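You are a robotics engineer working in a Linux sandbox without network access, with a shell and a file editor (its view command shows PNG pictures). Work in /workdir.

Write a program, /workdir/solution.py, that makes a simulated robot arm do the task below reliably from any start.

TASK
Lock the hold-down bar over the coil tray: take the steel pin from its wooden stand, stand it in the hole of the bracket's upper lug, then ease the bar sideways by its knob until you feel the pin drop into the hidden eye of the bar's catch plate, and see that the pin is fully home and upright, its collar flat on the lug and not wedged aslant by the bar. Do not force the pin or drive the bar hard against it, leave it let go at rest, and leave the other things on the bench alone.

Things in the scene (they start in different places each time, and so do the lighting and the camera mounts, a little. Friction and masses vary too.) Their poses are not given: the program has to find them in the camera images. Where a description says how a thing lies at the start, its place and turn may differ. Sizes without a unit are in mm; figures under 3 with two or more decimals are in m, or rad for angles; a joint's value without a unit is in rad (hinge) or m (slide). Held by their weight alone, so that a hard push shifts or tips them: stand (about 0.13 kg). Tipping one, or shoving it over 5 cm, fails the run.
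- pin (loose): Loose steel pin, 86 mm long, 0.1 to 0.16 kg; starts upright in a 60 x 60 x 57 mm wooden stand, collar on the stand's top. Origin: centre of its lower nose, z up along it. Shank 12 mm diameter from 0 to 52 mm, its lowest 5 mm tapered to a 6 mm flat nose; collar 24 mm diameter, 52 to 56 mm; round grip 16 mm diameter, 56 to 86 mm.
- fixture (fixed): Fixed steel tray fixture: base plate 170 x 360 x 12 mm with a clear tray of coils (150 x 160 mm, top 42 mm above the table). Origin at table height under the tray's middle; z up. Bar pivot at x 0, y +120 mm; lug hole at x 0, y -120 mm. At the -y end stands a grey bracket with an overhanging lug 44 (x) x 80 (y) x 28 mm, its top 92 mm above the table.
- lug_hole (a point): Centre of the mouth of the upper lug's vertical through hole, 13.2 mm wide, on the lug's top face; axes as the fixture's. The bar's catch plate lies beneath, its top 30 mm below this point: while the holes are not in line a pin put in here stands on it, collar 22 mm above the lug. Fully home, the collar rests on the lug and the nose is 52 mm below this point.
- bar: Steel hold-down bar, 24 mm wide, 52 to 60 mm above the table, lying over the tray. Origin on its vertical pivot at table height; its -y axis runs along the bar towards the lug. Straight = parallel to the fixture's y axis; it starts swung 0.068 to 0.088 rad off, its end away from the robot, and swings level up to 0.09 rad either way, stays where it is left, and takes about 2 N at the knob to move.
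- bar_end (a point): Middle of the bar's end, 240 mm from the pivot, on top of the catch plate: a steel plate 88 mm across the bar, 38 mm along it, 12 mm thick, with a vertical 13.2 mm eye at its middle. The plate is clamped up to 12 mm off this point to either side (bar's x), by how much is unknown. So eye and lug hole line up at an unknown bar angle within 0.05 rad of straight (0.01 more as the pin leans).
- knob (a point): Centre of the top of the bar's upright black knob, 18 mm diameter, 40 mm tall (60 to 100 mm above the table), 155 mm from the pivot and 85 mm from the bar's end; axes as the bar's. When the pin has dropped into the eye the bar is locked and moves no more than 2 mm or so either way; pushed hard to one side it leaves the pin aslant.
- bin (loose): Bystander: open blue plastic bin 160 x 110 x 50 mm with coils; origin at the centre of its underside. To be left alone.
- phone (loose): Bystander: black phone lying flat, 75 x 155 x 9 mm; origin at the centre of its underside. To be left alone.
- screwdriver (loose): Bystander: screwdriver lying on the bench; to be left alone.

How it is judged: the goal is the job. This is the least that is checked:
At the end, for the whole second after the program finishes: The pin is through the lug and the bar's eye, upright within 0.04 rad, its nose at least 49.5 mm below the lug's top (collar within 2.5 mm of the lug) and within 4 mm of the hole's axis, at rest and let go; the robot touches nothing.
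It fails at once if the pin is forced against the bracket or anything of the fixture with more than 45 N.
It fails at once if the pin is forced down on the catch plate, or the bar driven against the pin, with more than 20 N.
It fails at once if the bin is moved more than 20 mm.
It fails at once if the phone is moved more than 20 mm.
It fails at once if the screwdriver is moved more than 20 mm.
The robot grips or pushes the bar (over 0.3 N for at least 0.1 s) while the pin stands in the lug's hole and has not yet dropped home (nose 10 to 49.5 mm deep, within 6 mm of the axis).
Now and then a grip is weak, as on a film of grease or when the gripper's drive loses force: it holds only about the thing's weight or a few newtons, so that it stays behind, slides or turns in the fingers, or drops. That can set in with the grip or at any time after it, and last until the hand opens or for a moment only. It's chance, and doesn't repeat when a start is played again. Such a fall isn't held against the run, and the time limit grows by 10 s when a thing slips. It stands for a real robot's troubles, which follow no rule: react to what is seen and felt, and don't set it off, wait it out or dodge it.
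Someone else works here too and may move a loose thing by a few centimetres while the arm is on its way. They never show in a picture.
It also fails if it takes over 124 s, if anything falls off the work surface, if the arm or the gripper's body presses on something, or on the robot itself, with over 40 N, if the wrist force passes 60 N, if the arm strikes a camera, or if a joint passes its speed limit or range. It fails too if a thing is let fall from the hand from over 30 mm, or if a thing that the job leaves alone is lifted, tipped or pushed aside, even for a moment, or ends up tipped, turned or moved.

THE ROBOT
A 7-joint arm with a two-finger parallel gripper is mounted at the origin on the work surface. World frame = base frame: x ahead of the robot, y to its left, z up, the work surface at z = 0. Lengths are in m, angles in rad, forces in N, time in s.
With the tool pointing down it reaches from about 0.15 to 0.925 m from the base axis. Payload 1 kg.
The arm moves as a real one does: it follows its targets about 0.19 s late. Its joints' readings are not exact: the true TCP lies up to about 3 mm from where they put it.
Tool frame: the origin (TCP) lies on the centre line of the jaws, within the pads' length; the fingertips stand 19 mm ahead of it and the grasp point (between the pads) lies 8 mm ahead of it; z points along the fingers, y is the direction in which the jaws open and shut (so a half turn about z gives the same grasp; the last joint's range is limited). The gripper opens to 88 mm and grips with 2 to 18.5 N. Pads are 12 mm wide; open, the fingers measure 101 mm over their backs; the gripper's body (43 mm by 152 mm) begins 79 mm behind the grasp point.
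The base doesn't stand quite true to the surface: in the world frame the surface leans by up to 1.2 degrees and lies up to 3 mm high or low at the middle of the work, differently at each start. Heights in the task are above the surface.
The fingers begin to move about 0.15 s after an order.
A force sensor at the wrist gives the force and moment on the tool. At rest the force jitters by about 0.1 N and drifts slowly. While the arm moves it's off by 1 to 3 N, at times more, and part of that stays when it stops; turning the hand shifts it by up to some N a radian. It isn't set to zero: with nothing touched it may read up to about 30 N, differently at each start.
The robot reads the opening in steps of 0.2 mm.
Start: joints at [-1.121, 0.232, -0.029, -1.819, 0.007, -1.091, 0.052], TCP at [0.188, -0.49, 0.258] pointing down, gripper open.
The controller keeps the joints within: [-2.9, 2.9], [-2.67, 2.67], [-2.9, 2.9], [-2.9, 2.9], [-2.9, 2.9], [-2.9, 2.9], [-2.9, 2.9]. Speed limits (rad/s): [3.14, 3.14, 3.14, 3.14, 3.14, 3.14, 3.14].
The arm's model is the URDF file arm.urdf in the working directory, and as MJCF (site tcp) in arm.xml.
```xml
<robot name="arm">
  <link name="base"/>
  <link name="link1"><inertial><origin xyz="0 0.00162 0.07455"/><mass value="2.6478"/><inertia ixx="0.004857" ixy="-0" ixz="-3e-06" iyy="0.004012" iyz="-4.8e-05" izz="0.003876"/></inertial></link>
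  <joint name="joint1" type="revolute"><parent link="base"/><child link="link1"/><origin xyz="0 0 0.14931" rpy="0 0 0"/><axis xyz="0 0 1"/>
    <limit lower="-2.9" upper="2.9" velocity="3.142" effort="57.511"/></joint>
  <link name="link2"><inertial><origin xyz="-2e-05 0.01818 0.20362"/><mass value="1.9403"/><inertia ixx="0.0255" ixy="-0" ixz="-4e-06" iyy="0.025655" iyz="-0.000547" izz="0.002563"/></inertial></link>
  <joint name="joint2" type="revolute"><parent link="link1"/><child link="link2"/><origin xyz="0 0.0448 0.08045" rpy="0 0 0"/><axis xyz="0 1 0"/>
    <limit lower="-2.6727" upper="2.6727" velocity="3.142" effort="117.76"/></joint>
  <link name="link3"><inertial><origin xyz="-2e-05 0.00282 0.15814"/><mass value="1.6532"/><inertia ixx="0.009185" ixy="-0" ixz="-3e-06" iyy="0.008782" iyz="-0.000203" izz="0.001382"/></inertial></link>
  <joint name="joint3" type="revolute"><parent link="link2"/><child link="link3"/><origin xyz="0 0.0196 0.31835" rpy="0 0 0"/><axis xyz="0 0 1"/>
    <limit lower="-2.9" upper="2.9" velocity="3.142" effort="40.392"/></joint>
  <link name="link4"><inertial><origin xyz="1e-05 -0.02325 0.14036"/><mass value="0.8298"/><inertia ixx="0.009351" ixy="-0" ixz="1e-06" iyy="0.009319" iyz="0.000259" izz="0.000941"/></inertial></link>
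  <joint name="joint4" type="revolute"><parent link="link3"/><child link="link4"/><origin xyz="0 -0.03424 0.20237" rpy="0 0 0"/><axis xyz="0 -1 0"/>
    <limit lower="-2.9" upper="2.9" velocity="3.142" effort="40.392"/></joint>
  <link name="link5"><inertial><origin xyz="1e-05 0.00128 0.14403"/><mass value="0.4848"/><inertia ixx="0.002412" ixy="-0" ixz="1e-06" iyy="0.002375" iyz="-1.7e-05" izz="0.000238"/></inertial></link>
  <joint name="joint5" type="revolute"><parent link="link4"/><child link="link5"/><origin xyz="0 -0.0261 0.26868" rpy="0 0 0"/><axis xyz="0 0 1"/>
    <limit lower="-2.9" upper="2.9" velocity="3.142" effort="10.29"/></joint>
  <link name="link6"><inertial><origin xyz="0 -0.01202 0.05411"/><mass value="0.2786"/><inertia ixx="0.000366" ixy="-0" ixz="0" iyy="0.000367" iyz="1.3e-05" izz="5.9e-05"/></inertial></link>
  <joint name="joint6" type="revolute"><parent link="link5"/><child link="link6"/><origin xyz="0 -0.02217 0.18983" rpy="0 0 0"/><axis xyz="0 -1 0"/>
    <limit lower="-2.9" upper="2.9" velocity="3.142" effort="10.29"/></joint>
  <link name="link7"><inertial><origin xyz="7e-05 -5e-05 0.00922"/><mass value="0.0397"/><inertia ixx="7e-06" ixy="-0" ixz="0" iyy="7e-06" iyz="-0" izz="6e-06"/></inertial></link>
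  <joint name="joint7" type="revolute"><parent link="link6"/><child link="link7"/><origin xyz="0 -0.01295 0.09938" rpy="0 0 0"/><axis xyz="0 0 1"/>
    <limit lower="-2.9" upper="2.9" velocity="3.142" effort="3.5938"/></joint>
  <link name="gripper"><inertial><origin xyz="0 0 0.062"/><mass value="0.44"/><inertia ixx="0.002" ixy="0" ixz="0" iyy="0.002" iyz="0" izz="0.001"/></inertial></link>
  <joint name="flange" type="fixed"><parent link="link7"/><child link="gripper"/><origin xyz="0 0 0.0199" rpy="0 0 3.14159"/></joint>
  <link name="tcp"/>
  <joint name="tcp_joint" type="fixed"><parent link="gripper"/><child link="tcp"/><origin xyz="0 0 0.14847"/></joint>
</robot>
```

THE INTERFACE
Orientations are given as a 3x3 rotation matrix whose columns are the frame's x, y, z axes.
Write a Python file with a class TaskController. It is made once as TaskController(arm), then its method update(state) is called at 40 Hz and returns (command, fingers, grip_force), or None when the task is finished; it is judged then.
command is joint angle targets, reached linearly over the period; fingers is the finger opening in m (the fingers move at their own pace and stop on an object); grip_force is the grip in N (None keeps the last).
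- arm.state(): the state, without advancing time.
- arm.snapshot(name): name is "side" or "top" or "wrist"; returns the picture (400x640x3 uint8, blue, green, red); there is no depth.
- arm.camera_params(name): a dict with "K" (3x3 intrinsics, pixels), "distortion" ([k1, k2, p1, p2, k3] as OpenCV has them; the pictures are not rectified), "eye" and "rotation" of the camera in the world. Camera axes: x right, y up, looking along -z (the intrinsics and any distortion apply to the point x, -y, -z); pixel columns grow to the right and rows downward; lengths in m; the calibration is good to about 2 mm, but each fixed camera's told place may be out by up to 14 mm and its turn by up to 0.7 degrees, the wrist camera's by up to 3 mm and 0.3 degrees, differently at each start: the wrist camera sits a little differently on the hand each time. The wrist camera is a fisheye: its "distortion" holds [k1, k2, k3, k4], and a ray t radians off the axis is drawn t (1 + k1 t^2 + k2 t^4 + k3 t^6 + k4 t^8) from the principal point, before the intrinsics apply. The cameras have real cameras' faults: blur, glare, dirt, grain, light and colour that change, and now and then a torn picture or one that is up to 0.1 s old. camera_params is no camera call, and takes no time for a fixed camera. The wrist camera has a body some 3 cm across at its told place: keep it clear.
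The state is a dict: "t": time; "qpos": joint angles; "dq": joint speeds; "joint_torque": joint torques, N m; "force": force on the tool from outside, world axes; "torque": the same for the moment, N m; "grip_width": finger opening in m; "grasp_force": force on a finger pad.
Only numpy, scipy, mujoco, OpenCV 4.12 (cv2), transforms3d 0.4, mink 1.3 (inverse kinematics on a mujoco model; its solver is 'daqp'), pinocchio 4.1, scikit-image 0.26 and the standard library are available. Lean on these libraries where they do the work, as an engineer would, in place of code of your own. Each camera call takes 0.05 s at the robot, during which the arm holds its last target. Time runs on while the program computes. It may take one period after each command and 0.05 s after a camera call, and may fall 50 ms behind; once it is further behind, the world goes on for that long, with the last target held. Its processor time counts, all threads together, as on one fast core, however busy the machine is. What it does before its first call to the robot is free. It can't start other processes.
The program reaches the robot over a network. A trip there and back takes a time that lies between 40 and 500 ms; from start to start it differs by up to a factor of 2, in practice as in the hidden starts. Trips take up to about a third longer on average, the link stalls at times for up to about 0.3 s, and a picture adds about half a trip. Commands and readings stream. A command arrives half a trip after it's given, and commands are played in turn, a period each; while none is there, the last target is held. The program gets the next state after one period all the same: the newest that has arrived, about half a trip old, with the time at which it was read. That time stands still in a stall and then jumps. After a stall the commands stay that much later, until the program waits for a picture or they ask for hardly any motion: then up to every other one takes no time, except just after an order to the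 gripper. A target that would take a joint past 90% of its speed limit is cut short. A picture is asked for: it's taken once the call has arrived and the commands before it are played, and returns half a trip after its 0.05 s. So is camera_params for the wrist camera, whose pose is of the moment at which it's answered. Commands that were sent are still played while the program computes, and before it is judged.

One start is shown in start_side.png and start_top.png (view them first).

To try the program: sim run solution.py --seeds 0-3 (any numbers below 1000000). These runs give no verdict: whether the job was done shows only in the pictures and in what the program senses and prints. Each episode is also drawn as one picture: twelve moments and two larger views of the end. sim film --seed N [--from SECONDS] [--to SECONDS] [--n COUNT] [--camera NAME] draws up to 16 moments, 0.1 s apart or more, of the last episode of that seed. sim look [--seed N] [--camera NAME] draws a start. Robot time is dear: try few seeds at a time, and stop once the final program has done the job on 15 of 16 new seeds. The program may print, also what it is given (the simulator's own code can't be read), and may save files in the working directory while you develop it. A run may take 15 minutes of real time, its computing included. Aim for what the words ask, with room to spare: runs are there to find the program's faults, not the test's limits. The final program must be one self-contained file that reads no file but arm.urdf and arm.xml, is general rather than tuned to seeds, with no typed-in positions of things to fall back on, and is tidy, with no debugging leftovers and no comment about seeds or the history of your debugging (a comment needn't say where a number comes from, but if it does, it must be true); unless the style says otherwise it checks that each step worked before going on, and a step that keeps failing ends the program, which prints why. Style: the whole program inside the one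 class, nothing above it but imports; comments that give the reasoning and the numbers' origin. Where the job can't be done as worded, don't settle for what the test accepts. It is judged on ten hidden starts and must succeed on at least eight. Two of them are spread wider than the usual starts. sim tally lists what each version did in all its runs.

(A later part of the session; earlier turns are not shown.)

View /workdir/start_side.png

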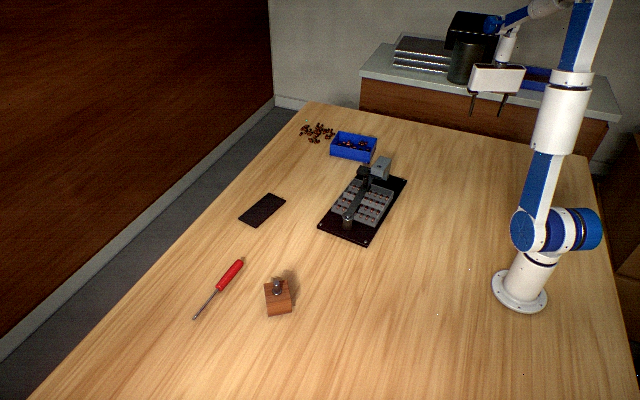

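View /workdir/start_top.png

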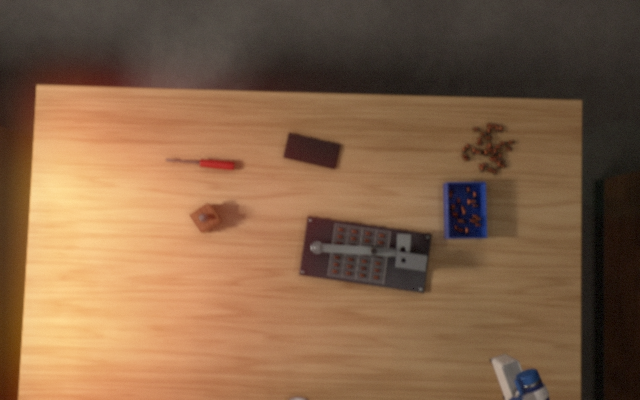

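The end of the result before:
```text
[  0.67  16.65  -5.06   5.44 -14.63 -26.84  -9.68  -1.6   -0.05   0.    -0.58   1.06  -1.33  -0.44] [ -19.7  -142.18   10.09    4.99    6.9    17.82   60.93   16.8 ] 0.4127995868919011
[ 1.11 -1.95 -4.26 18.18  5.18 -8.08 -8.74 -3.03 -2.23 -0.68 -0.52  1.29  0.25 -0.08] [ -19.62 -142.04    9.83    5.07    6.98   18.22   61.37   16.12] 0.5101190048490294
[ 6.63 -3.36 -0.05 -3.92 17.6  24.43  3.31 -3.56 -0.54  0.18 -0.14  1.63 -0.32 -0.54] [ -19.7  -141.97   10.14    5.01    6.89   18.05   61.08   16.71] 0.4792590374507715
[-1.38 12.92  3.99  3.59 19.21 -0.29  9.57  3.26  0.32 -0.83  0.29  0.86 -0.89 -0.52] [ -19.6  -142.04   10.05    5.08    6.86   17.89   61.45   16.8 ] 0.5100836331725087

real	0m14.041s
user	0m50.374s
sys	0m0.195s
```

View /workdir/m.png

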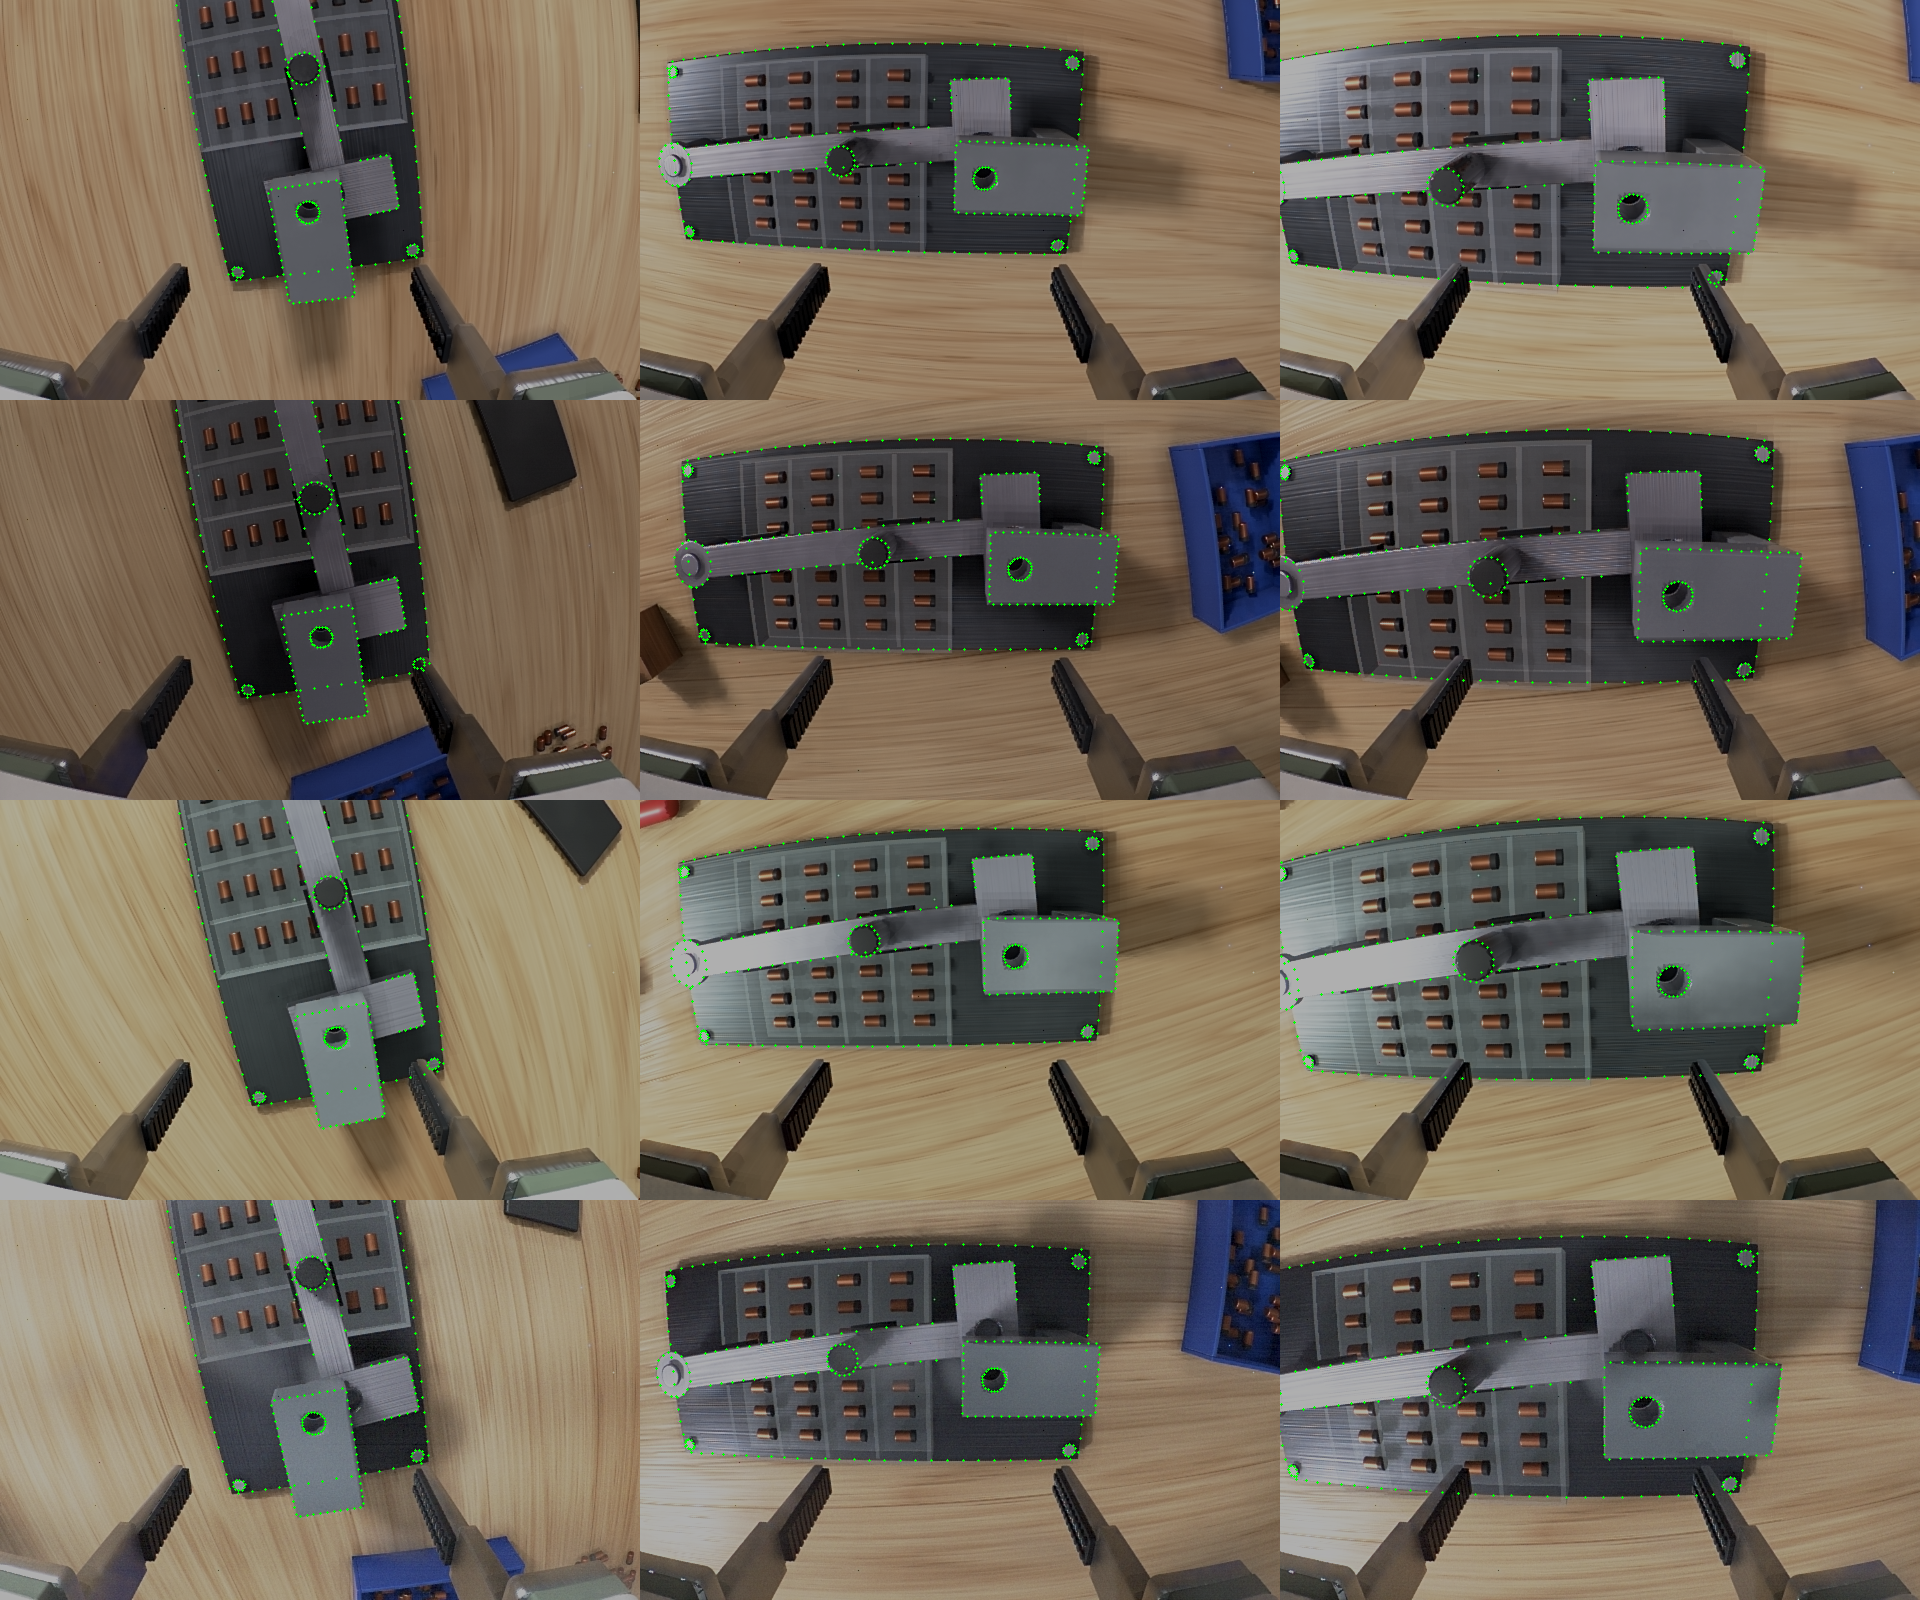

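```bash
cd /workdir; cat > solution.py <<'E'
from collections import deque

import cv2
import mink
import mujoco
import numpy as np
from scipy import ndimage
from scipy.spatial.transform import Rotation


class TaskController:
    DT = 0.025
    UP = np.array([0.0, 0.0, 1.0])
    HOLE = np.array([0.0, -0.120, 0.092])
    PIVOT = np.array([0.0, 0.120, 0.0])
    KNOB_ARM = 0.155
    GRIP_AT = 0.079

    def __init__(self, arm):
        cv2.setNumThreads(1)
        self.arm = arm
        self.model = mujoco.MjModel.from_xml_path("arm.xml")
        self.data = mujoco.MjData(self.model)
        self.ik = mink.Configuration(self.model)
        self.reach = mink.FrameTask("tcp", "site", position_cost=1.0, orientation_cost=0.3)
        self.posture = mink.PostureTask(self.model, cost=[1e-4, 1e-4, 1e-2, 1e-4, 1e-4, 1e-4, 1e-4])
        self.opening, self.squeeze = 0.088, 15.0
        self.forces = deque(maxlen=12)
        self.script = self.run()

    def update(self, state):
        self.state = state
        self.forces.append(np.array(state["force"]))
        try:
            return next(self.script, None)
        except RuntimeError as reason:
            print(f"Stopped at {state['t']:.1f} s: {reason}")
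            return None

    # ---- geometry

    @staticmethod
    def rz(a):
        c, s = np.cos(a), np.sin(a)
        return np.array([[c, -s, 0], [s, c, 0], [0, 0, 1.0]])

    @staticmethod
    def turn(rotvec):
        return cv2.Rodrigues(np.array(rotvec, float))[0]

    def down(self, yaw):
        return self.lean @ self.rz(yaw) @ np.diag([1.0, -1, -1])

    def on_fixture(self, point):
        return self.origin + point @ self.axes.T

    def on_table(self, point, height=0.0):
        n = self.lean[:, 2]
        return point + self.UP * (height - (point - self.origin) @ n) / n[2]

    def fk(self, q):
        self.data.qpos[:] = q
        mujoco.mj_kinematics(self.model, self.data)
        return self.data.site_xpos[0].copy(), self.data.site_xmat[0].reshape(3, 3).copy()

    # ---- motion

    def command(self, p, R):
        self.p, self.R = np.array(p), R
        self.reach.set_target(mink.SE3.from_rotation_and_translation(mink.SO3.from_matrix(R), self.p))
        self.posture.set_target(self.ik.q * [1, 1, 0.98, 1, 1, 1, 1])
        for _ in range(2):
            step = mink.solve_ik(self.ik, [self.reach, self.posture], 1.0, "daqp", damping=1e-6)
            self.ik.integrate_inplace(step, 1.0)
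        return self.ik.q.copy(), self.opening, self.squeeze

    def hold(self, seconds):
        for _ in range(round(seconds / self.DT)):
            yield self.ik.q.copy(), self.opening, self.squeeze

    def move(self, p, R, speed=0.25):
        p0, R0 = self.p, self.R
        w = Rotation.from_matrix(R @ R0.T).as_rotvec()
        d = np.linalg.norm(p - p0)
        n = int(max(d / speed, np.linalg.norm(w) / 1.1, 2.2 * np.sqrt(d), 0.2) / self.DT)
        for u in np.arange(1, n + 1) / n:
            s = u ** 3 * (10 - 15 * u + 6 * u * u)
            yield self.command(p0 + s * (p - p0), self.turn(s * w) @ R0)

    def settle(self):
        for _ in range(60):
            if np.abs(self.state["qpos"] - self.ik.q).max() < 0.003 and np.abs(self.state["dq"]).max() < 0.015:
                break
            yield from self.hold(self.DT)
        yield from self.hold(0.3)

    def fingers(self, opening, squeeze):
        self.opening, self.squeeze = opening, squeeze
        for _ in range(100):
            yield from self.hold(self.DT)
            gripping = opening < 0.01 and self.state["grasp_force"] > 0.5 * squeeze
            if gripping or abs(self.state["grip_width"] - opening) < 0.002:
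                break

    def force(self, samples=3):
        return np.mean(list(self.forces)[-samples:], axis=0)

    # ---- cameras

    def look(self):
        yield from self.hold(0.45)
        image = self.arm.snapshot("wrist")
        state = self.arm.state()
        p, R = self.fk(state["qpos"])
        log = cv2.GaussianBlur(np.log(image.astype(np.float32) + 20), (0, 0), 0.8)
        return dict(self.lens, image=image, log=log, eye=p + R @ self.eye, rotation=R @ self.gaze, p=p, R=R, width=state["grip_width"])

    @staticmethod
    def project(view, points):
        c = (points - view["eye"]) @ view["rotation"] * [1, -1, -1]
        r = np.hypot(c[..., 0], c[..., 1]) + 1e-12
        k, K = view["distortion"], view["K"]
        if len(k) == 4:
            t = np.arctan2(r, c[..., 2])
            gain = t * np.polyval([*k[::-1], 1], t * t) / r
        else:
            gain = np.polyval([k[4], k[1], k[0], 1], (r / c[..., 2]) ** 2) / c[..., 2]
        return c[..., :2] * gain[..., None] * [K[0, 0], K[1, 1]] + K[:2, 2]

    def plan_view(self, view, centre, half, step):
        a = np.arange(-half, half + step / 2, step)
        grid = centre + np.stack([*np.meshgrid(a, a), np.zeros((len(a), len(a)))], -1)
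        uv = self.project(view, grid).astype(np.float32)
        plan = cv2.remap(view["image"], uv, None, cv2.INTER_LINEAR, borderMode=cv2.BORDER_REPLICATE)
        return np.log(plan.astype(np.float32) + 10), grid

    def spot_fixture(self, view, centre, half, yaws):
        step = 0.006
        plan, grid = self.plan_view(view, np.array([*centre[:2], 0.012]), half, step)
        red = np.ascontiguousarray(plan[..., 2])
        a = np.arange(-36, 37) * step
        X, Y = np.meshgrid(a, a)
        best = (-np.inf,)
        for yaw in yaws:
            x, y = X * np.cos(yaw) + Y * np.sin(yaw), Y * np.cos(yaw) - X * np.sin(yaw)
            sides = []
            for sign in (-1, 1):
                for out, along in ((sign * x - 0.085, abs(y) < 0.18), (sign * y - 0.18, abs(x) < 0.085)):
                    kernel = along * out * np.exp(-0.5 * (out / 0.008) ** 2)
                    kernel /= np.where(kernel > 0, kernel[kernel > 0].sum(), -kernel[kernel < 0].sum())
                    sides.append(cv2.filter2D(red, -1, kernel.astype(np.float32)))
            score = np.min(sides, 0) + np.mean(sides, 0)
            i = np.unravel_index(score.argmax(), score.shape)
            if score[i] > best[0]:
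                best = (score[i], grid[i] * [1, 1, 0], yaw)
        return best[1:]

    def spot_stands(self, view, centre, half):
        step = 0.003
        plan, grid = self.plan_view(view, np.array([*centre[:2], 0.068]), half, step)
        a = np.arange(-22, 23) * step
        r, angle = np.hypot(*np.meshgrid(a, a)), np.arctan2(*np.meshgrid(a, a))
        block, table = (r > 0.016) & (r < 0.028), (r > 0.048) & (r < 0.066)
        sectors = [np.cos(angle - k * np.pi / 3) > 0.85 for k in range(6)]

        def mean(image, mask):
            return cv2.filter2D(image, -1, (mask / mask.sum()).astype(np.float32))

        warm, green = plan[..., 2] - plan[..., 0], np.ascontiguousarray(plan[..., 1])
        around = np.median([mean(green, s & table) for s in sectors], 0)
        grey = np.min([mean(warm, s & block) for s in sectors], 0) - mean(warm, r < 0.008)
        dark = around - mean(green, block)
        wood = mean(warm, block) - np.median(warm[green >= np.median(green)])
        lit = around - np.percentile(green, 75)
        score = np.clip(grey, 0, None) * np.clip(dark, 0.03, 0.4) * np.clip(1 + wood / 0.4, 0, 1) * np.clip(1.5 + lit / 0.5, 0, 1)
        peaks = np.argwhere((score == ndimage.maximum_filter(score, 21)) & (score > 0))
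        return [grid[i] for i in sorted(map(tuple, peaks), key=lambda i: -score[i])[:3]]

    # ---- edge models

    @staticmethod
    def line(a, b, n):
        u = (np.arange(n)[:, None] + 0.5) / n + [0, 1e-3]
        return np.array(a) + u[..., None] * np.subtract(b, a)

    @staticmethod
    def ring(centre, radius, n):
        a = np.arange(n)[:, None] * 2 * np.pi / n + [0, 1e-3]
        return np.array(centre) + radius * np.stack([np.cos(a), np.sin(a), 0 * a], -1)

    def rectangle(self, centre, width, length, n):
        corners = centre + np.array([[-1, -1, 0], [1, -1, 0], [1, 1, 0], [-1, 1, 0]]) * [width / 2, length / 2, 0]
        return np.vstack([self.line(corners[i - 1], corners[i], n) for i in range(4)])

    def build_outlines(self):
        self.plate_edges = np.vstack(
            [self.rectangle([0, -0.02, 0.012], 0.17, 0.36, 20), self.ring([0, 0.12, 0.061], 0.018, 16)]
            + [self.ring([x, y, 0.016], 0.005, 10) for x in (-0.075, 0.075) for y in (-0.19, 0.15)])
        self.lug_edges = np.vstack([self.rectangle([0, -0.142, 0.092], 0.044, 0.08, 14), self.ring(self.HOLE, 0.0068, 20)])
        self.bar_edges = np.vstack(
            [self.ring([0, -self.KNOB_ARM, 0.1], 0.009, 20)]
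            + [self.line([x, -0.03, 0.06], [x, -0.21, 0.06], 18) for x in (-0.012, 0.012)])
        self.catch_edges = self.line([0.044, -0.259, 0.062], [0.044, -0.221, 0.062], 12)
        self.stand_edges = self.rectangle([0, 0, 0.052], 0.06, 0.06, 12)
        self.pin_edges = np.vstack(
            [self.ring([0, 0, z], r, n) for z, r, n in ((0.086, 0.008, 24), (0.056, 0.012, 28), (0.052, 0.012, 28), (0, 0.003, 12))]
            + [self.line([0, s * r0, z0], [0, s * r1, z1], n) for s in (-1, 1)
               for z0, r0, z1, r1, n in ((0, 0.003, 0.005, 0.006, 2), (0.005, 0.006, 0.052, 0.006, 14), (0.056, 0.008, 0.086, 0.008, 10))])

    def bar_outline(self, angle, offset):
        return np.vstack([self.bar_edges, self.catch_edges + [offset, 0, 0]]) @ self.rz(angle).T + self.PIVOT

    def pin_outline(self, view, nose, axis):
        y = np.cross(axis, view["eye"] - nose)
        y /= np.linalg.norm(y)
        return nose + self.pin_edges @ np.array([np.cross(y, axis), y, axis])

    def pin_visible(self, view, nose, axis, sunk=-1.0):
        points = self.pin_outline(view, nose, axis)[:, 0]
        rays = view["eye"] - points
        rays /= np.linalg.norm(rays, axis=1, keepdims=True)
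        path = points[:, None] + np.arange(0.001, 0.09, 0.0015)[:, None] * rays[:, None] - nose
        z = path @ axis
        radius = np.select([z < 0, z < 0.005, z < 0.052, z < 0.056, z < 0.086], [0, 0.003 + 0.6 * z, 0.006, 0.012, 0.008], 0)
        inside = np.linalg.norm(path - z[..., None] * axis, axis=2) < radius - 1e-4
        return ~inside.any(1) & (self.pin_edges[:, 0, 2] > sunk)

    @staticmethod
    def match(view, uv, reach):
        p, t = uv[:, 0], uv[:, 1] - uv[:, 0]
        normal = t[:, ::-1] * [1, -1] / (np.linalg.norm(t, axis=1, keepdims=True) + 1e-12)
        s = np.arange(-reach - 1, reach + 1.1, 0.5)
        across = (p[:, None] + s[:, None] * normal[:, None]).astype(np.float32)
        profile = cv2.remap(view["log"], across, None, cv2.INTER_LINEAR, borderMode=cv2.BORDER_REPLICATE)
        slope, s = np.linalg.norm(profile[:, 2:] - profile[:, :-2], axis=2), s[1:-1]
        k = (slope * np.exp(-0.5 * (s / reach) ** 2))[:, 1:-1].argmax(1) + 1
        before, peak, after = (slope[np.arange(len(p)), k + i] for i in (-1, 0, 1))
        offset = s[k] + 0.5 * np.clip(0.5 * (before - after) / np.minimum(before - 2 * peak + after, -1e-6), -1, 1)
        framed = ((p > 3) & (p < np.array(view["log"].shape[1::-1]) - 4)).all(1)
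        return offset, normal, np.clip(peak / 0.1, 0, 1), framed

    def support(self, view, uv, visible=True):
        offset, _, strength, framed = self.match(view, uv, 4)
        used = framed & visible
        return (strength * np.exp(-0.5 * offset ** 2) * used).sum() / max(used.sum(), 20)

    def fit(self, views, outline, guess, spread, reaches, visible=lambda x, view: True):
        guess, spread = np.array(guess, float), np.array(spread)
        x = guess.copy()
        for reach in reaches:
            rows, offsets, weights = [], [], []
            for view in views:
                uv = outline(x, view)
                offset, normal, strength, framed = self.match(view, uv, reach)
                rows.append(np.array([((outline(x + 0.01 * d, view) - uv)[:, 0] * normal).sum(1) * 100 for d in np.diag(spread)]).T)
                offsets.append(offset)
                weights.append(strength * framed * visible(x, view))
            J, offset, weight = np.vstack(rows), np.concatenate(offsets), np.concatenate(weights)
            step = np.zeros(len(x))
            for scale in np.geomspace(reach, max(reach / 6, 0.5), 6):
                JW = J * (weight / (scale ** 2 + (offset - (J * step).sum(1)) ** 2))[:, None]
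                step = np.linalg.solve(np.einsum("ni,nj", JW, J) + np.eye(len(x)), np.einsum("ni,n", JW, offset) - (x - guess) / spread)
            x += step * spread
        return x, np.mean([self.support(view, outline(x, view), visible(x, view)) for view in views])

    # ---- measuring

    def fit_fixture(self, views, guess, mount_spread, reaches):
        def outline(x, view):
            camera = dict(view, eye=view["eye"] + view["R"] @ x[8:11], rotation=view["rotation"] @ self.turn(x[11:]))
            edges = np.vstack([self.plate_edges, self.lug_edges, self.bar_outline(x[6], x[7])])
            return self.project(camera, x[:3] + edges @ (self.turn([x[3], x[4], 0]) @ self.rz(x[5])).T)

        spread = [0.02, 0.02, 0.005, 0.02, 0.02, 0.1, 0.02, 0.02] + [0.0015 * mount_spread] * 3 + [0.003 * mount_spread] * 3
        return self.fit(views, outline, guess, spread, reaches)

    def fit_stand(self, view, near):
        up = self.lean[:, 2]

        def outline(x, view):
            stand = x[:3] + [*x[4:], 0] + self.stand_edges @ (self.lean @ self.rz(x[3])).T
            return self.project(view, np.vstack([self.pin_outline(view, x[:3], up), stand]))

        best = (None, 0.0)
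        for spot in self.spot_stands(view, near, 0.13)[:2]:
            nose = self.on_table(spot, 0.068) - 0.063 * up
            pin = self.pin_visible(view, nose, up, 0.051)
            visible = np.r_[pin, np.ones(len(self.stand_edges), bool)]
            for yaw in np.arange(5) * np.pi / 10:
                x, score = self.fit([view], outline, [*nose, yaw, 0, 0], [0.005, 0.005, 0.002, 0.3, 0.0003, 0.0003], (10, 7, 4, 2), lambda *_: visible)
                if score > best[1]:
                    best = (x[:3], score)
        return best

    def fit_pin(self, views, top, frame, slides, spread, sunk=lambda nose: -1.0):
        def pose(x):
            axis = frame @ self.turn([x[3], x[4], 0])[:, 2]
            return top + frame @ x[:3] - 0.07 * axis, axis

        def outline(x, view):
            return self.project(view, self.pin_outline(view, *pose(x)))

        def visible(x, view):
            return self.pin_visible(view, *pose(x), sunk(pose(x)[0]))

        fits = [self.fit(views, outline, [0, 0, z, 0, 0], spread, (6, 4, 2, 2), visible) for z in slides]
        x, score = max(fits, key=lambda f: f[1])
        return *pose(x), score

    def fit_bar(self, view, angles):
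        def outline(x, view):
            edges = np.vstack([self.lug_edges, self.plate_edges, self.bar_outline(x[0], self.catch_offset)])
            return self.project(view, self.on_fixture(edges + x[1:]))

        fits = [self.fit([view], outline, [a, 0, 0, 0], [0.02, 0.0005, 0.0005, 0.0005], (8, 4, 2, 2)) for a in angles]
        return max(fits, key=lambda f: f[1])[0][0]

    def held_pin(self):
        view = yield from self.look()
        frame = view["R"] @ np.diag([1.0, -1, -1])
        nose, axis, score = self.fit_pin([view], view["p"] - 0.009 * frame[:, 2], frame, np.arange(-0.02, 0.005, 0.004), [0.001, 0.0005, 0.004, 0.005, 0.03])
        return view["R"].T @ (nose - view["p"]), view["R"].T @ axis, score

    def pin_in_lug(self, views):
        mouth, up = self.on_fixture(self.HOLE), self.axes[:, 2]
        nose, axis, score = self.fit_pin(views, mouth + 0.07 * up, self.axes, (-0.03, -0.035, -0.041, -0.047, -0.052), [0.001, 0.001, 0.003, 0.03, 0.03],
                                         lambda nose: (mouth - nose) @ up - 0.001)
        return (nose - mouth) @ self.axes, axis @ self.axes, score

    # ---- steps

    def survey(self):
        top = dict(self.arm.camera_params("top"), image=self.arm.snapshot("top"))
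        centre, yaw = self.spot_fixture(top, top["eye"], 0.65, np.arange(-np.pi / 2, np.pi / 2, 0.08))
        self.stands = self.spot_stands(top, top["eye"], 0.75)
        R = self.down(yaw)
        yield from self.move(centre + 0.23 * self.UP + 0.01 * R[:, 0], R)
        views = [(yield from self.look())]
        centre, yaw = self.spot_fixture(views[0], centre, 0.27, yaw + np.arange(-0.1, 0.11, 0.02))
        x, score = max((self.fit_fixture(views, [*(centre + self.rz(a) @ [0, 0.02, 0]), 0, 0, a, 0.078] + [0] * 7, 0.01, (10, 8, 5, 3))
                        for a in (yaw, yaw + np.pi)), key=lambda f: f[1])
        aim = x[:3] + self.rz(x[5]) @ [0, -0.1, 0.06]
        outward = np.arctan2(aim[1], aim[0])
        for swing, tip in ((-1.0, 0.0), (1.3, 0.3)):
            R = self.down(outward + swing) @ self.turn([0, tip, 0])
            yield from self.move(aim - R @ [0.02, 0, 0.13], R)
            views.append((yield from self.look()))
        x, score = self.fit_fixture(views, x, 1.0, (20, 10, 5, 3, 2, 2))
        self.origin, self.lean, self.yaw, self.bar_angle, self.catch_offset = x[:3], self.turn([x[3], x[4], 0]), *x[5:8]
        self.axes = self.lean @ self.rz(self.yaw)
        self.eye, self.gaze = self.eye + x[8:11], self.gaze @ self.turn(x[11:])

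    def take_pin(self):
        up, R = self.axes[:, 2], self.down(self.yaw)
        nose = self.on_table(self.stands[0], 0.005)
        for height in (0.19, 0.12, self.GRIP_AT):
            yield from self.move(nose + height * up, R)
            nose, score = self.fit_stand((yield from self.look()), nose)
        yield from self.move(nose + self.GRIP_AT * up, R)
        yield from self.fingers(0.0, 15.0)
        yield from self.hold(0.2)
        yield from self.move(self.p + 0.06 * up, R, 0.05)
        yield from self.move(self.p + 0.05 * up, R)
        yield from self.held_pin()

    def stand_pin(self):
        up, R, mouth = self.axes[:, 2], self.R, self.on_fixture(self.HOLE)
        yield from self.move(mouth + (self.GRIP_AT + 0.025) * up, R)
        yield from self.held_pin()
        yield from self.move(mouth + (self.GRIP_AT + 0.004) * up, R)
        yield from self.settle()
        zero = self.force(10)
        for depth in np.arange(-0.004, 0.028, 0.008 * self.DT):
            if (self.force() - zero) @ up > 4:
                break
            yield self.command(mouth + (self.GRIP_AT - depth) * up, R)
        yield from self.held_pin()
        yield from self.fingers(0.04, 15.0)
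        self.pin_in_lug([(yield from self.look())])
        yield from self.move(self.p + 0.045 * up, R)

    def knob_pose(self, angle, height=0.102):
        return self.on_fixture(self.PIVOT + self.rz(angle) @ [0, -self.KNOB_ARM, height]), self.down(self.yaw + angle)

    def ease_bar(self):
        a = self.bar_angle
        yield from self.move(*self.knob_pose(a, 0.185))
        yield from self.move(*self.knob_pose(a))
        yield from self.fingers(0.0, 7.0)
        yield from self.settle()
        zero = self.force(10)
        ends = []
        for sign, speed in ((-1, 0.003), (1, 0.0015)):
            while a * sign < 0.065 and -sign * (self.force() - zero) @ self.R[:, 0] < 5:
                a += sign * speed * self.DT / self.KNOB_ARM
                yield self.command(*self.knob_pose(a))
            p = (self.fk(self.state["qpos"])[0] - self.origin) @ self.axes - self.PIVOT
            ends.append(np.arctan2(p[0], -p[1]))
            view = yield from self.look()
            self.pin_in_lug([view]); self.fit_bar(view, [a])
        print('ends', ends, -self.catch_offset / 0.24)
        yield from self.move(*self.knob_pose(np.mean(ends)), 0.003)
        view = yield from self.look()
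        self.pin_in_lug([view]); self.fit_bar(view, [a])
        yield from self.fingers(0.04, 7.0)
        yield from self.move(*self.knob_pose(np.mean(ends), 0.17))
        view = yield from self.look()
        self.pin_in_lug([view]); self.fit_bar(view, [a])

    def run(self):
        self.build_outlines()
        self.lean = np.eye(3)
        self.ik.update(self.state["qpos"])
        self.p, self.R = self.fk(self.state["qpos"])
        self.lens = self.arm.camera_params("wrist")
        p, R = self.fk(self.arm.state()["qpos"])
        self.eye, self.gaze = R.T @ (self.lens["eye"] - p), R.T @ self.lens["rotation"]
        yield from self.survey()
        yield from self.take_pin()
        yield from self.stand_pin()
        yield from self.ease_bar()
E
cat > hook.py <<'E'

import pickle, inspect, os
np.set_printoptions(precision=4,suppress=True,linewidth=200,legacy='1.25')
_B=TaskController
def _fmt(r):
    if isinstance(r,(tuple,list)): return ' | '.join(_fmt(x) for x in r)
    return f'{r:.4f}' if isinstance(r,float) else str(r).replace('\n','')
class _Arm:
    def __init__(s,a,L): s.a,s.L=a,L
    def state(s): return s.a.state()
    def camera_params(s,n): return s.a.camera_params(n)
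    def snapshot(s,n):
        im=s.a.snapshot(n)
        if n!='wrist': s.L['fixed'].append(dict(s.a.camera_params(n),image=im,name=n))
        return im
class TaskController(_B):
    def __init__(s,arm):
        s.L=dict(log=[],views=[],fixed=[],calls=[]); super().__init__(_Arm(arm,s.L))
    def update(s,st):
        r=None
        try:
            r=super().update(st)
            s.L['log'].append(np.r_[st['t'],s.fk(st['qpos'])[0],s.p,st['force'],st['grip_width'],st['grasp_force'],st['torque'],st['qpos']])
        finally:
            if r is None or st['t']>122 and not hasattr(s,'_d'):
                s._d=1
                s.L['attr']={k:v for k,v in vars(s).items() if isinstance(v,(np.ndarray,float))}
                n='d/r_%d.pkl'%(abs(s.arm.camera_params('top')['eye'][0])*1e7%1e5); print('saved',n); pickle.dump(s.L,open(n,'wb'))
        return r
    def look(s,*a,**k):
        v=yield from super().look(*a,**k)
        s.L['views'].append({k:x for k,x in v.items() if k!='log'}); s.L['views'][-1]['t']=s.state['t']; return v
def _wrap(n):
    f=getattr(_B,n)
    def rep(s,r):
        s.L['calls'].append((n,len(s.L['views'])-1,r)); print('%5.1f v%d %s'%(s.state['t'],len(s.L['views'])-1,n),_fmt(r)); return r
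    def g(s,*a,**k): return rep(s,(yield from f(s,*a,**k)))
    def h(s,*a,**k): return rep(s,f(s,*a,**k))
    setattr(TaskController,n,g if inspect.isgeneratorfunction(f) else h)
for _n in 'fit_fixture fit_stand held_pin pin_in_lug fit_bar lower_pin sweep fit_lying spot_lying'.split():
    if hasattr(_B,_n): _wrap(_n)
E
cat > show.py <<'E'
import sys,pickle,cv2,numpy as np
L=pickle.load(open(f'd/r_{sys.argv[1]}.pkl','rb'));a=int(sys.argv[2]) if len(sys.argv)>2 else 3
I=[cv2.putText(v['image'].copy(),str(i),(5,20),0,.7,(0,255,0)) for i,v in enumerate(L['views'])][a:a+12]
I+=[I[0]*0]*(-len(I)%3)
cv2.imwrite('m.png',np.vstack([np.hstack(I[i:i+3]) for i in range(0,len(I),3)]))
E
python -c "import matplotlib" ; cat solution.py hook.py > dev.py; sim run dev.py --seeds 3-5
```

```text
seed 3: ran (63.63 s, 0.96 s of it while the program computed)
  peaks (forces smoothed over 0.04 s; joint_speed as a share of its limit): {'wrist_N': 16.86, 'joint_speed': 0.87}
  printed:
      3.8 v0 fit_fixture [ 0.4245 -0.043  -0.0051  0.0058 -0.0131  0.0536  0.0671 -0.0016  0.      0.     -0.     -0.     -0.     -0.    ] | 0.7977
      3.8 v0 fit_fixture [ 0.4266 -0.0834 -0.0059  0.0117 -0.0068  3.1935  0.0939 -0.0075  0.      0.     -0.     -0.     -0.     -0.    ] | 0.4858
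      9.5 v2 fit_fixture [ 0.424  -0.0431 -0.0047  0.0085 -0.0142  0.058   0.0694 -0.0018 -0.0007 -0.0009 -0.0004  0.0009 -0.0022  0.0052] | 0.7759
     12.6 v3 fit_stand [0.3953 0.2988 0.001 ] | 0.7096
     14.5 v4 fit_stand [0.3954 0.2982 0.0001] | 0.7217
     16.2 v5 fit_stand [0.404  0.2986 0.0013] | 0.3731
     20.5 v6 held_pin [-0.002   0.0015  0.0875] | [ 0.047   0.0011 -0.9989] | 0.4115
     23.5 v7 held_pin [0.0001 0.0019 0.0727] | [ 0.0306 -0.0025 -0.9995] | 0.4076
     27.4 v8 held_pin [0.0018 0.0006 0.0744] | [-0.0058  0.0126 -0.9999] | 0.3830
     29.4 v9 pin_in_lug [ 0.0025  0.0057 -0.0265] | [-0.0289 -0.0565  0.998 ] | 0.1696
     40.3 v10 pin_in_lug [ 0.0004  0.0024 -0.04  ] | [-0.0044 -0.0203  0.9998] | 0.1556
     40.3 v10 fit_bar -0.0618
     54.9 v11 pin_in_lug [ 0.0013  0.0003 -0.0307] | [-0.0164  0.0025  0.9999] | 0.1505
     54.9 v11 fit_bar 0.0497
    ends [-0.03409895104099322, 0.057543844725006336] 0.007491530959472492
     58.8 v12 pin_in_lug [-0.0036 -0.0016 -0.0446] | [0.041  0.0307 0.9987] | 0.1445
     58.8 v12 fit_bar 0.0579
     61.4 v13 pin_in_lug [ 0.0031  0.0011 -0.0329] | [-0.0656 -0.0012  0.9978] | 0.2203
     61.4 v13 fit_bar 0.0561
    saved d/r_128.pkl
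seed 4: ran (55.95 s, 1.02 s of it while the program computed)
  peaks (forces smoothed over 0.04 s; joint_speed as a share of its limit): {'wrist_N': 15.66, 'joint_speed': 0.87}
  printed:
      4.2 v0 fit_fixture [ 0.5163  0.0551  0.0005 -0.0031  0.0168 -0.2457  0.0819 -0.0037  0.      0.      0.      0.      0.      0.    ] | 0.7425
      4.2 v0 fit_fixture [ 0.5063  0.0153  0.0003  0.0108  0.0148  2.8929  0.0895 -0.0021 -0.      0.      0.      0.     -0.     -0.    ] | 0.4361
      9.1 v2 fit_fixture [ 0.5155  0.0557  0.003  -0.0033  0.0163 -0.2451  0.0803 -0.0033 -0.0014 -0.0005 -0.0026  0.0015 -0.0008  0.0013] | 0.7268
     12.1 v3 fit_stand [0.5658 0.3676 0.0047] | 0.6354
     13.8 v4 fit_stand [0.5662 0.3669 0.0046] | 0.6425
     15.3 v5 fit_stand [0.5698 0.3701 0.006 ] | 0.2401
     19.4 v6 held_pin [-0.0052 -0.0002  0.0772] | [ 0.054  -0.0101 -0.9985] | 0.4901
     22.2 v7 held_pin [-0.0036 -0.0002  0.0771] | [ 0.0334 -0.0093 -0.9994] | 0.4806
     28.5 v8 held_pin [-0.0024 -0.      0.0759] | [ 0.0263 -0.0108 -0.9996] | 0.4776
     30.3 v9 pin_in_lug [ 0.0001 -0.0004 -0.0326] | [-0.025   0.0096  0.9996] | 0.7040
     39.8 v10 pin_in_lug [-0.0011  0.0003 -0.0534] | [ 0.0032 -0.0175  0.9998] | 0.7476
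     39.8 v10 fit_bar -0.0365
     48.8 v11 pin_in_lug [ 0.0004 -0.0007 -0.0532] | [-0.0046 -0.0045  1.    ] | 0.7878
     48.8 v11 fit_bar 0.0270
    ends [0.009586901298699354, 0.020351573443587838] 0.013747590696106437
     51.5 v12 pin_in_lug [ 0.0006  0.0003 -0.0536] | [-0.0091 -0.0203  0.9998] | 0.7787
     51.5 v12 fit_bar 0.0283
     53.8 v13 pin_in_lug [ 0.0001  0.0004 -0.0534] | [ 0.0016 -0.0187  0.9998] | 0.6544
     53.8 v13 fit_bar 0.0182
    saved d/r_86031.pkl
seed 5: ran (56.96 s, 1.09 s of it while the program computed)
  peaks (forces smoothed over 0.04 s; joint_speed as a share of its limit): {'wrist_N': 15.66, 'joint_speed': 0.83}
  printed:
      4.0 v0 fit_fixture [ 0.5954 -0.1128 -0.0043  0.0185  0.008  -0.1278  0.0701 -0.0031 -0.      0.     -0.      0.     -0.     -0.    ] | 0.7948
      4.0 v0 fit_fixture [ 0.5904 -0.1516 -0.0047  0.008   0.0049  3.0148  0.0952 -0.0033 -0.      0.     -0.     -0.     -0.     -0.    ] | 0.4893
      9.3 v2 fit_fixture [ 0.5932 -0.1114 -0.0019  0.0195  0.0055 -0.1225  0.0684 -0.0027 -0.0026 -0.0013 -0.0025  0.0007 -0.0008  0.0066] | 0.7777
     12.0 v3 fit_stand [0.5343 0.131  0.0051] | 0.5854
     13.7 v4 fit_stand [0.5347 0.1304 0.0062] | 0.5798
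     15.2 v5 fit_stand [0.5351 0.1303 0.0066] | 0.5487
     19.4 v6 held_pin [-0.0012 -0.0003  0.0819] | [-0.0002 -0.0067 -1.    ] | 0.5638
     22.0 v7 held_pin [ 0.0007 -0.0001  0.0826] | [-0.0283 -0.0088 -0.9996] | 0.6815
     28.4 v8 held_pin [-0.0004 -0.0004  0.083 ] | [-0.015  -0.0057 -0.9999] | 0.5933
     30.2 v9 pin_in_lug [-0.0021  0.0002 -0.0378] | [-0.0048 -0.0004  1.    ] | 0.6293
     39.3 v10 pin_in_lug [-0.0006 -0.0008 -0.0534] | [-0.0091 -0.0064  0.9999] | 0.6843
     39.3 v10 fit_bar -0.0367
     49.2 v11 pin_in_lug [ 0.001  -0.0006 -0.0534] | [-0.0182 -0.0125  0.9998] | 0.6689
     49.2 v11 fit_bar 0.0569
    ends [0.00631700976620417, 0.019163510894846046] 0.011293267702545625
     52.4 v12 pin_in_lug [ 0.0009 -0.0011 -0.0533] | [-0.0154 -0.0035  0.9999] | 0.6090
     52.4 v12 fit_bar 0.0564
     54.7 v13 pin_in_lug [ 0.0012 -0.0014 -0.0551] | [-0.025  -0.0083  0.9997] | 0.6550
     54.7 v13 fit_bar 0.0391
    saved d/r_97527.pkl
seed 3 drawn, picture: /workdir/pics/film_13_3.png
seed 4 drawn, picture: /workdir/pics/film_13_4.png
seed 5 drawn, picture: /workdir/pics/film_13_5.png
3 run
Traceback (most recent call last):
  File "<string>", line 1, in <module>
    import matplotlib
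ModuleNotFoundError: No module named 'matplotlib'
```

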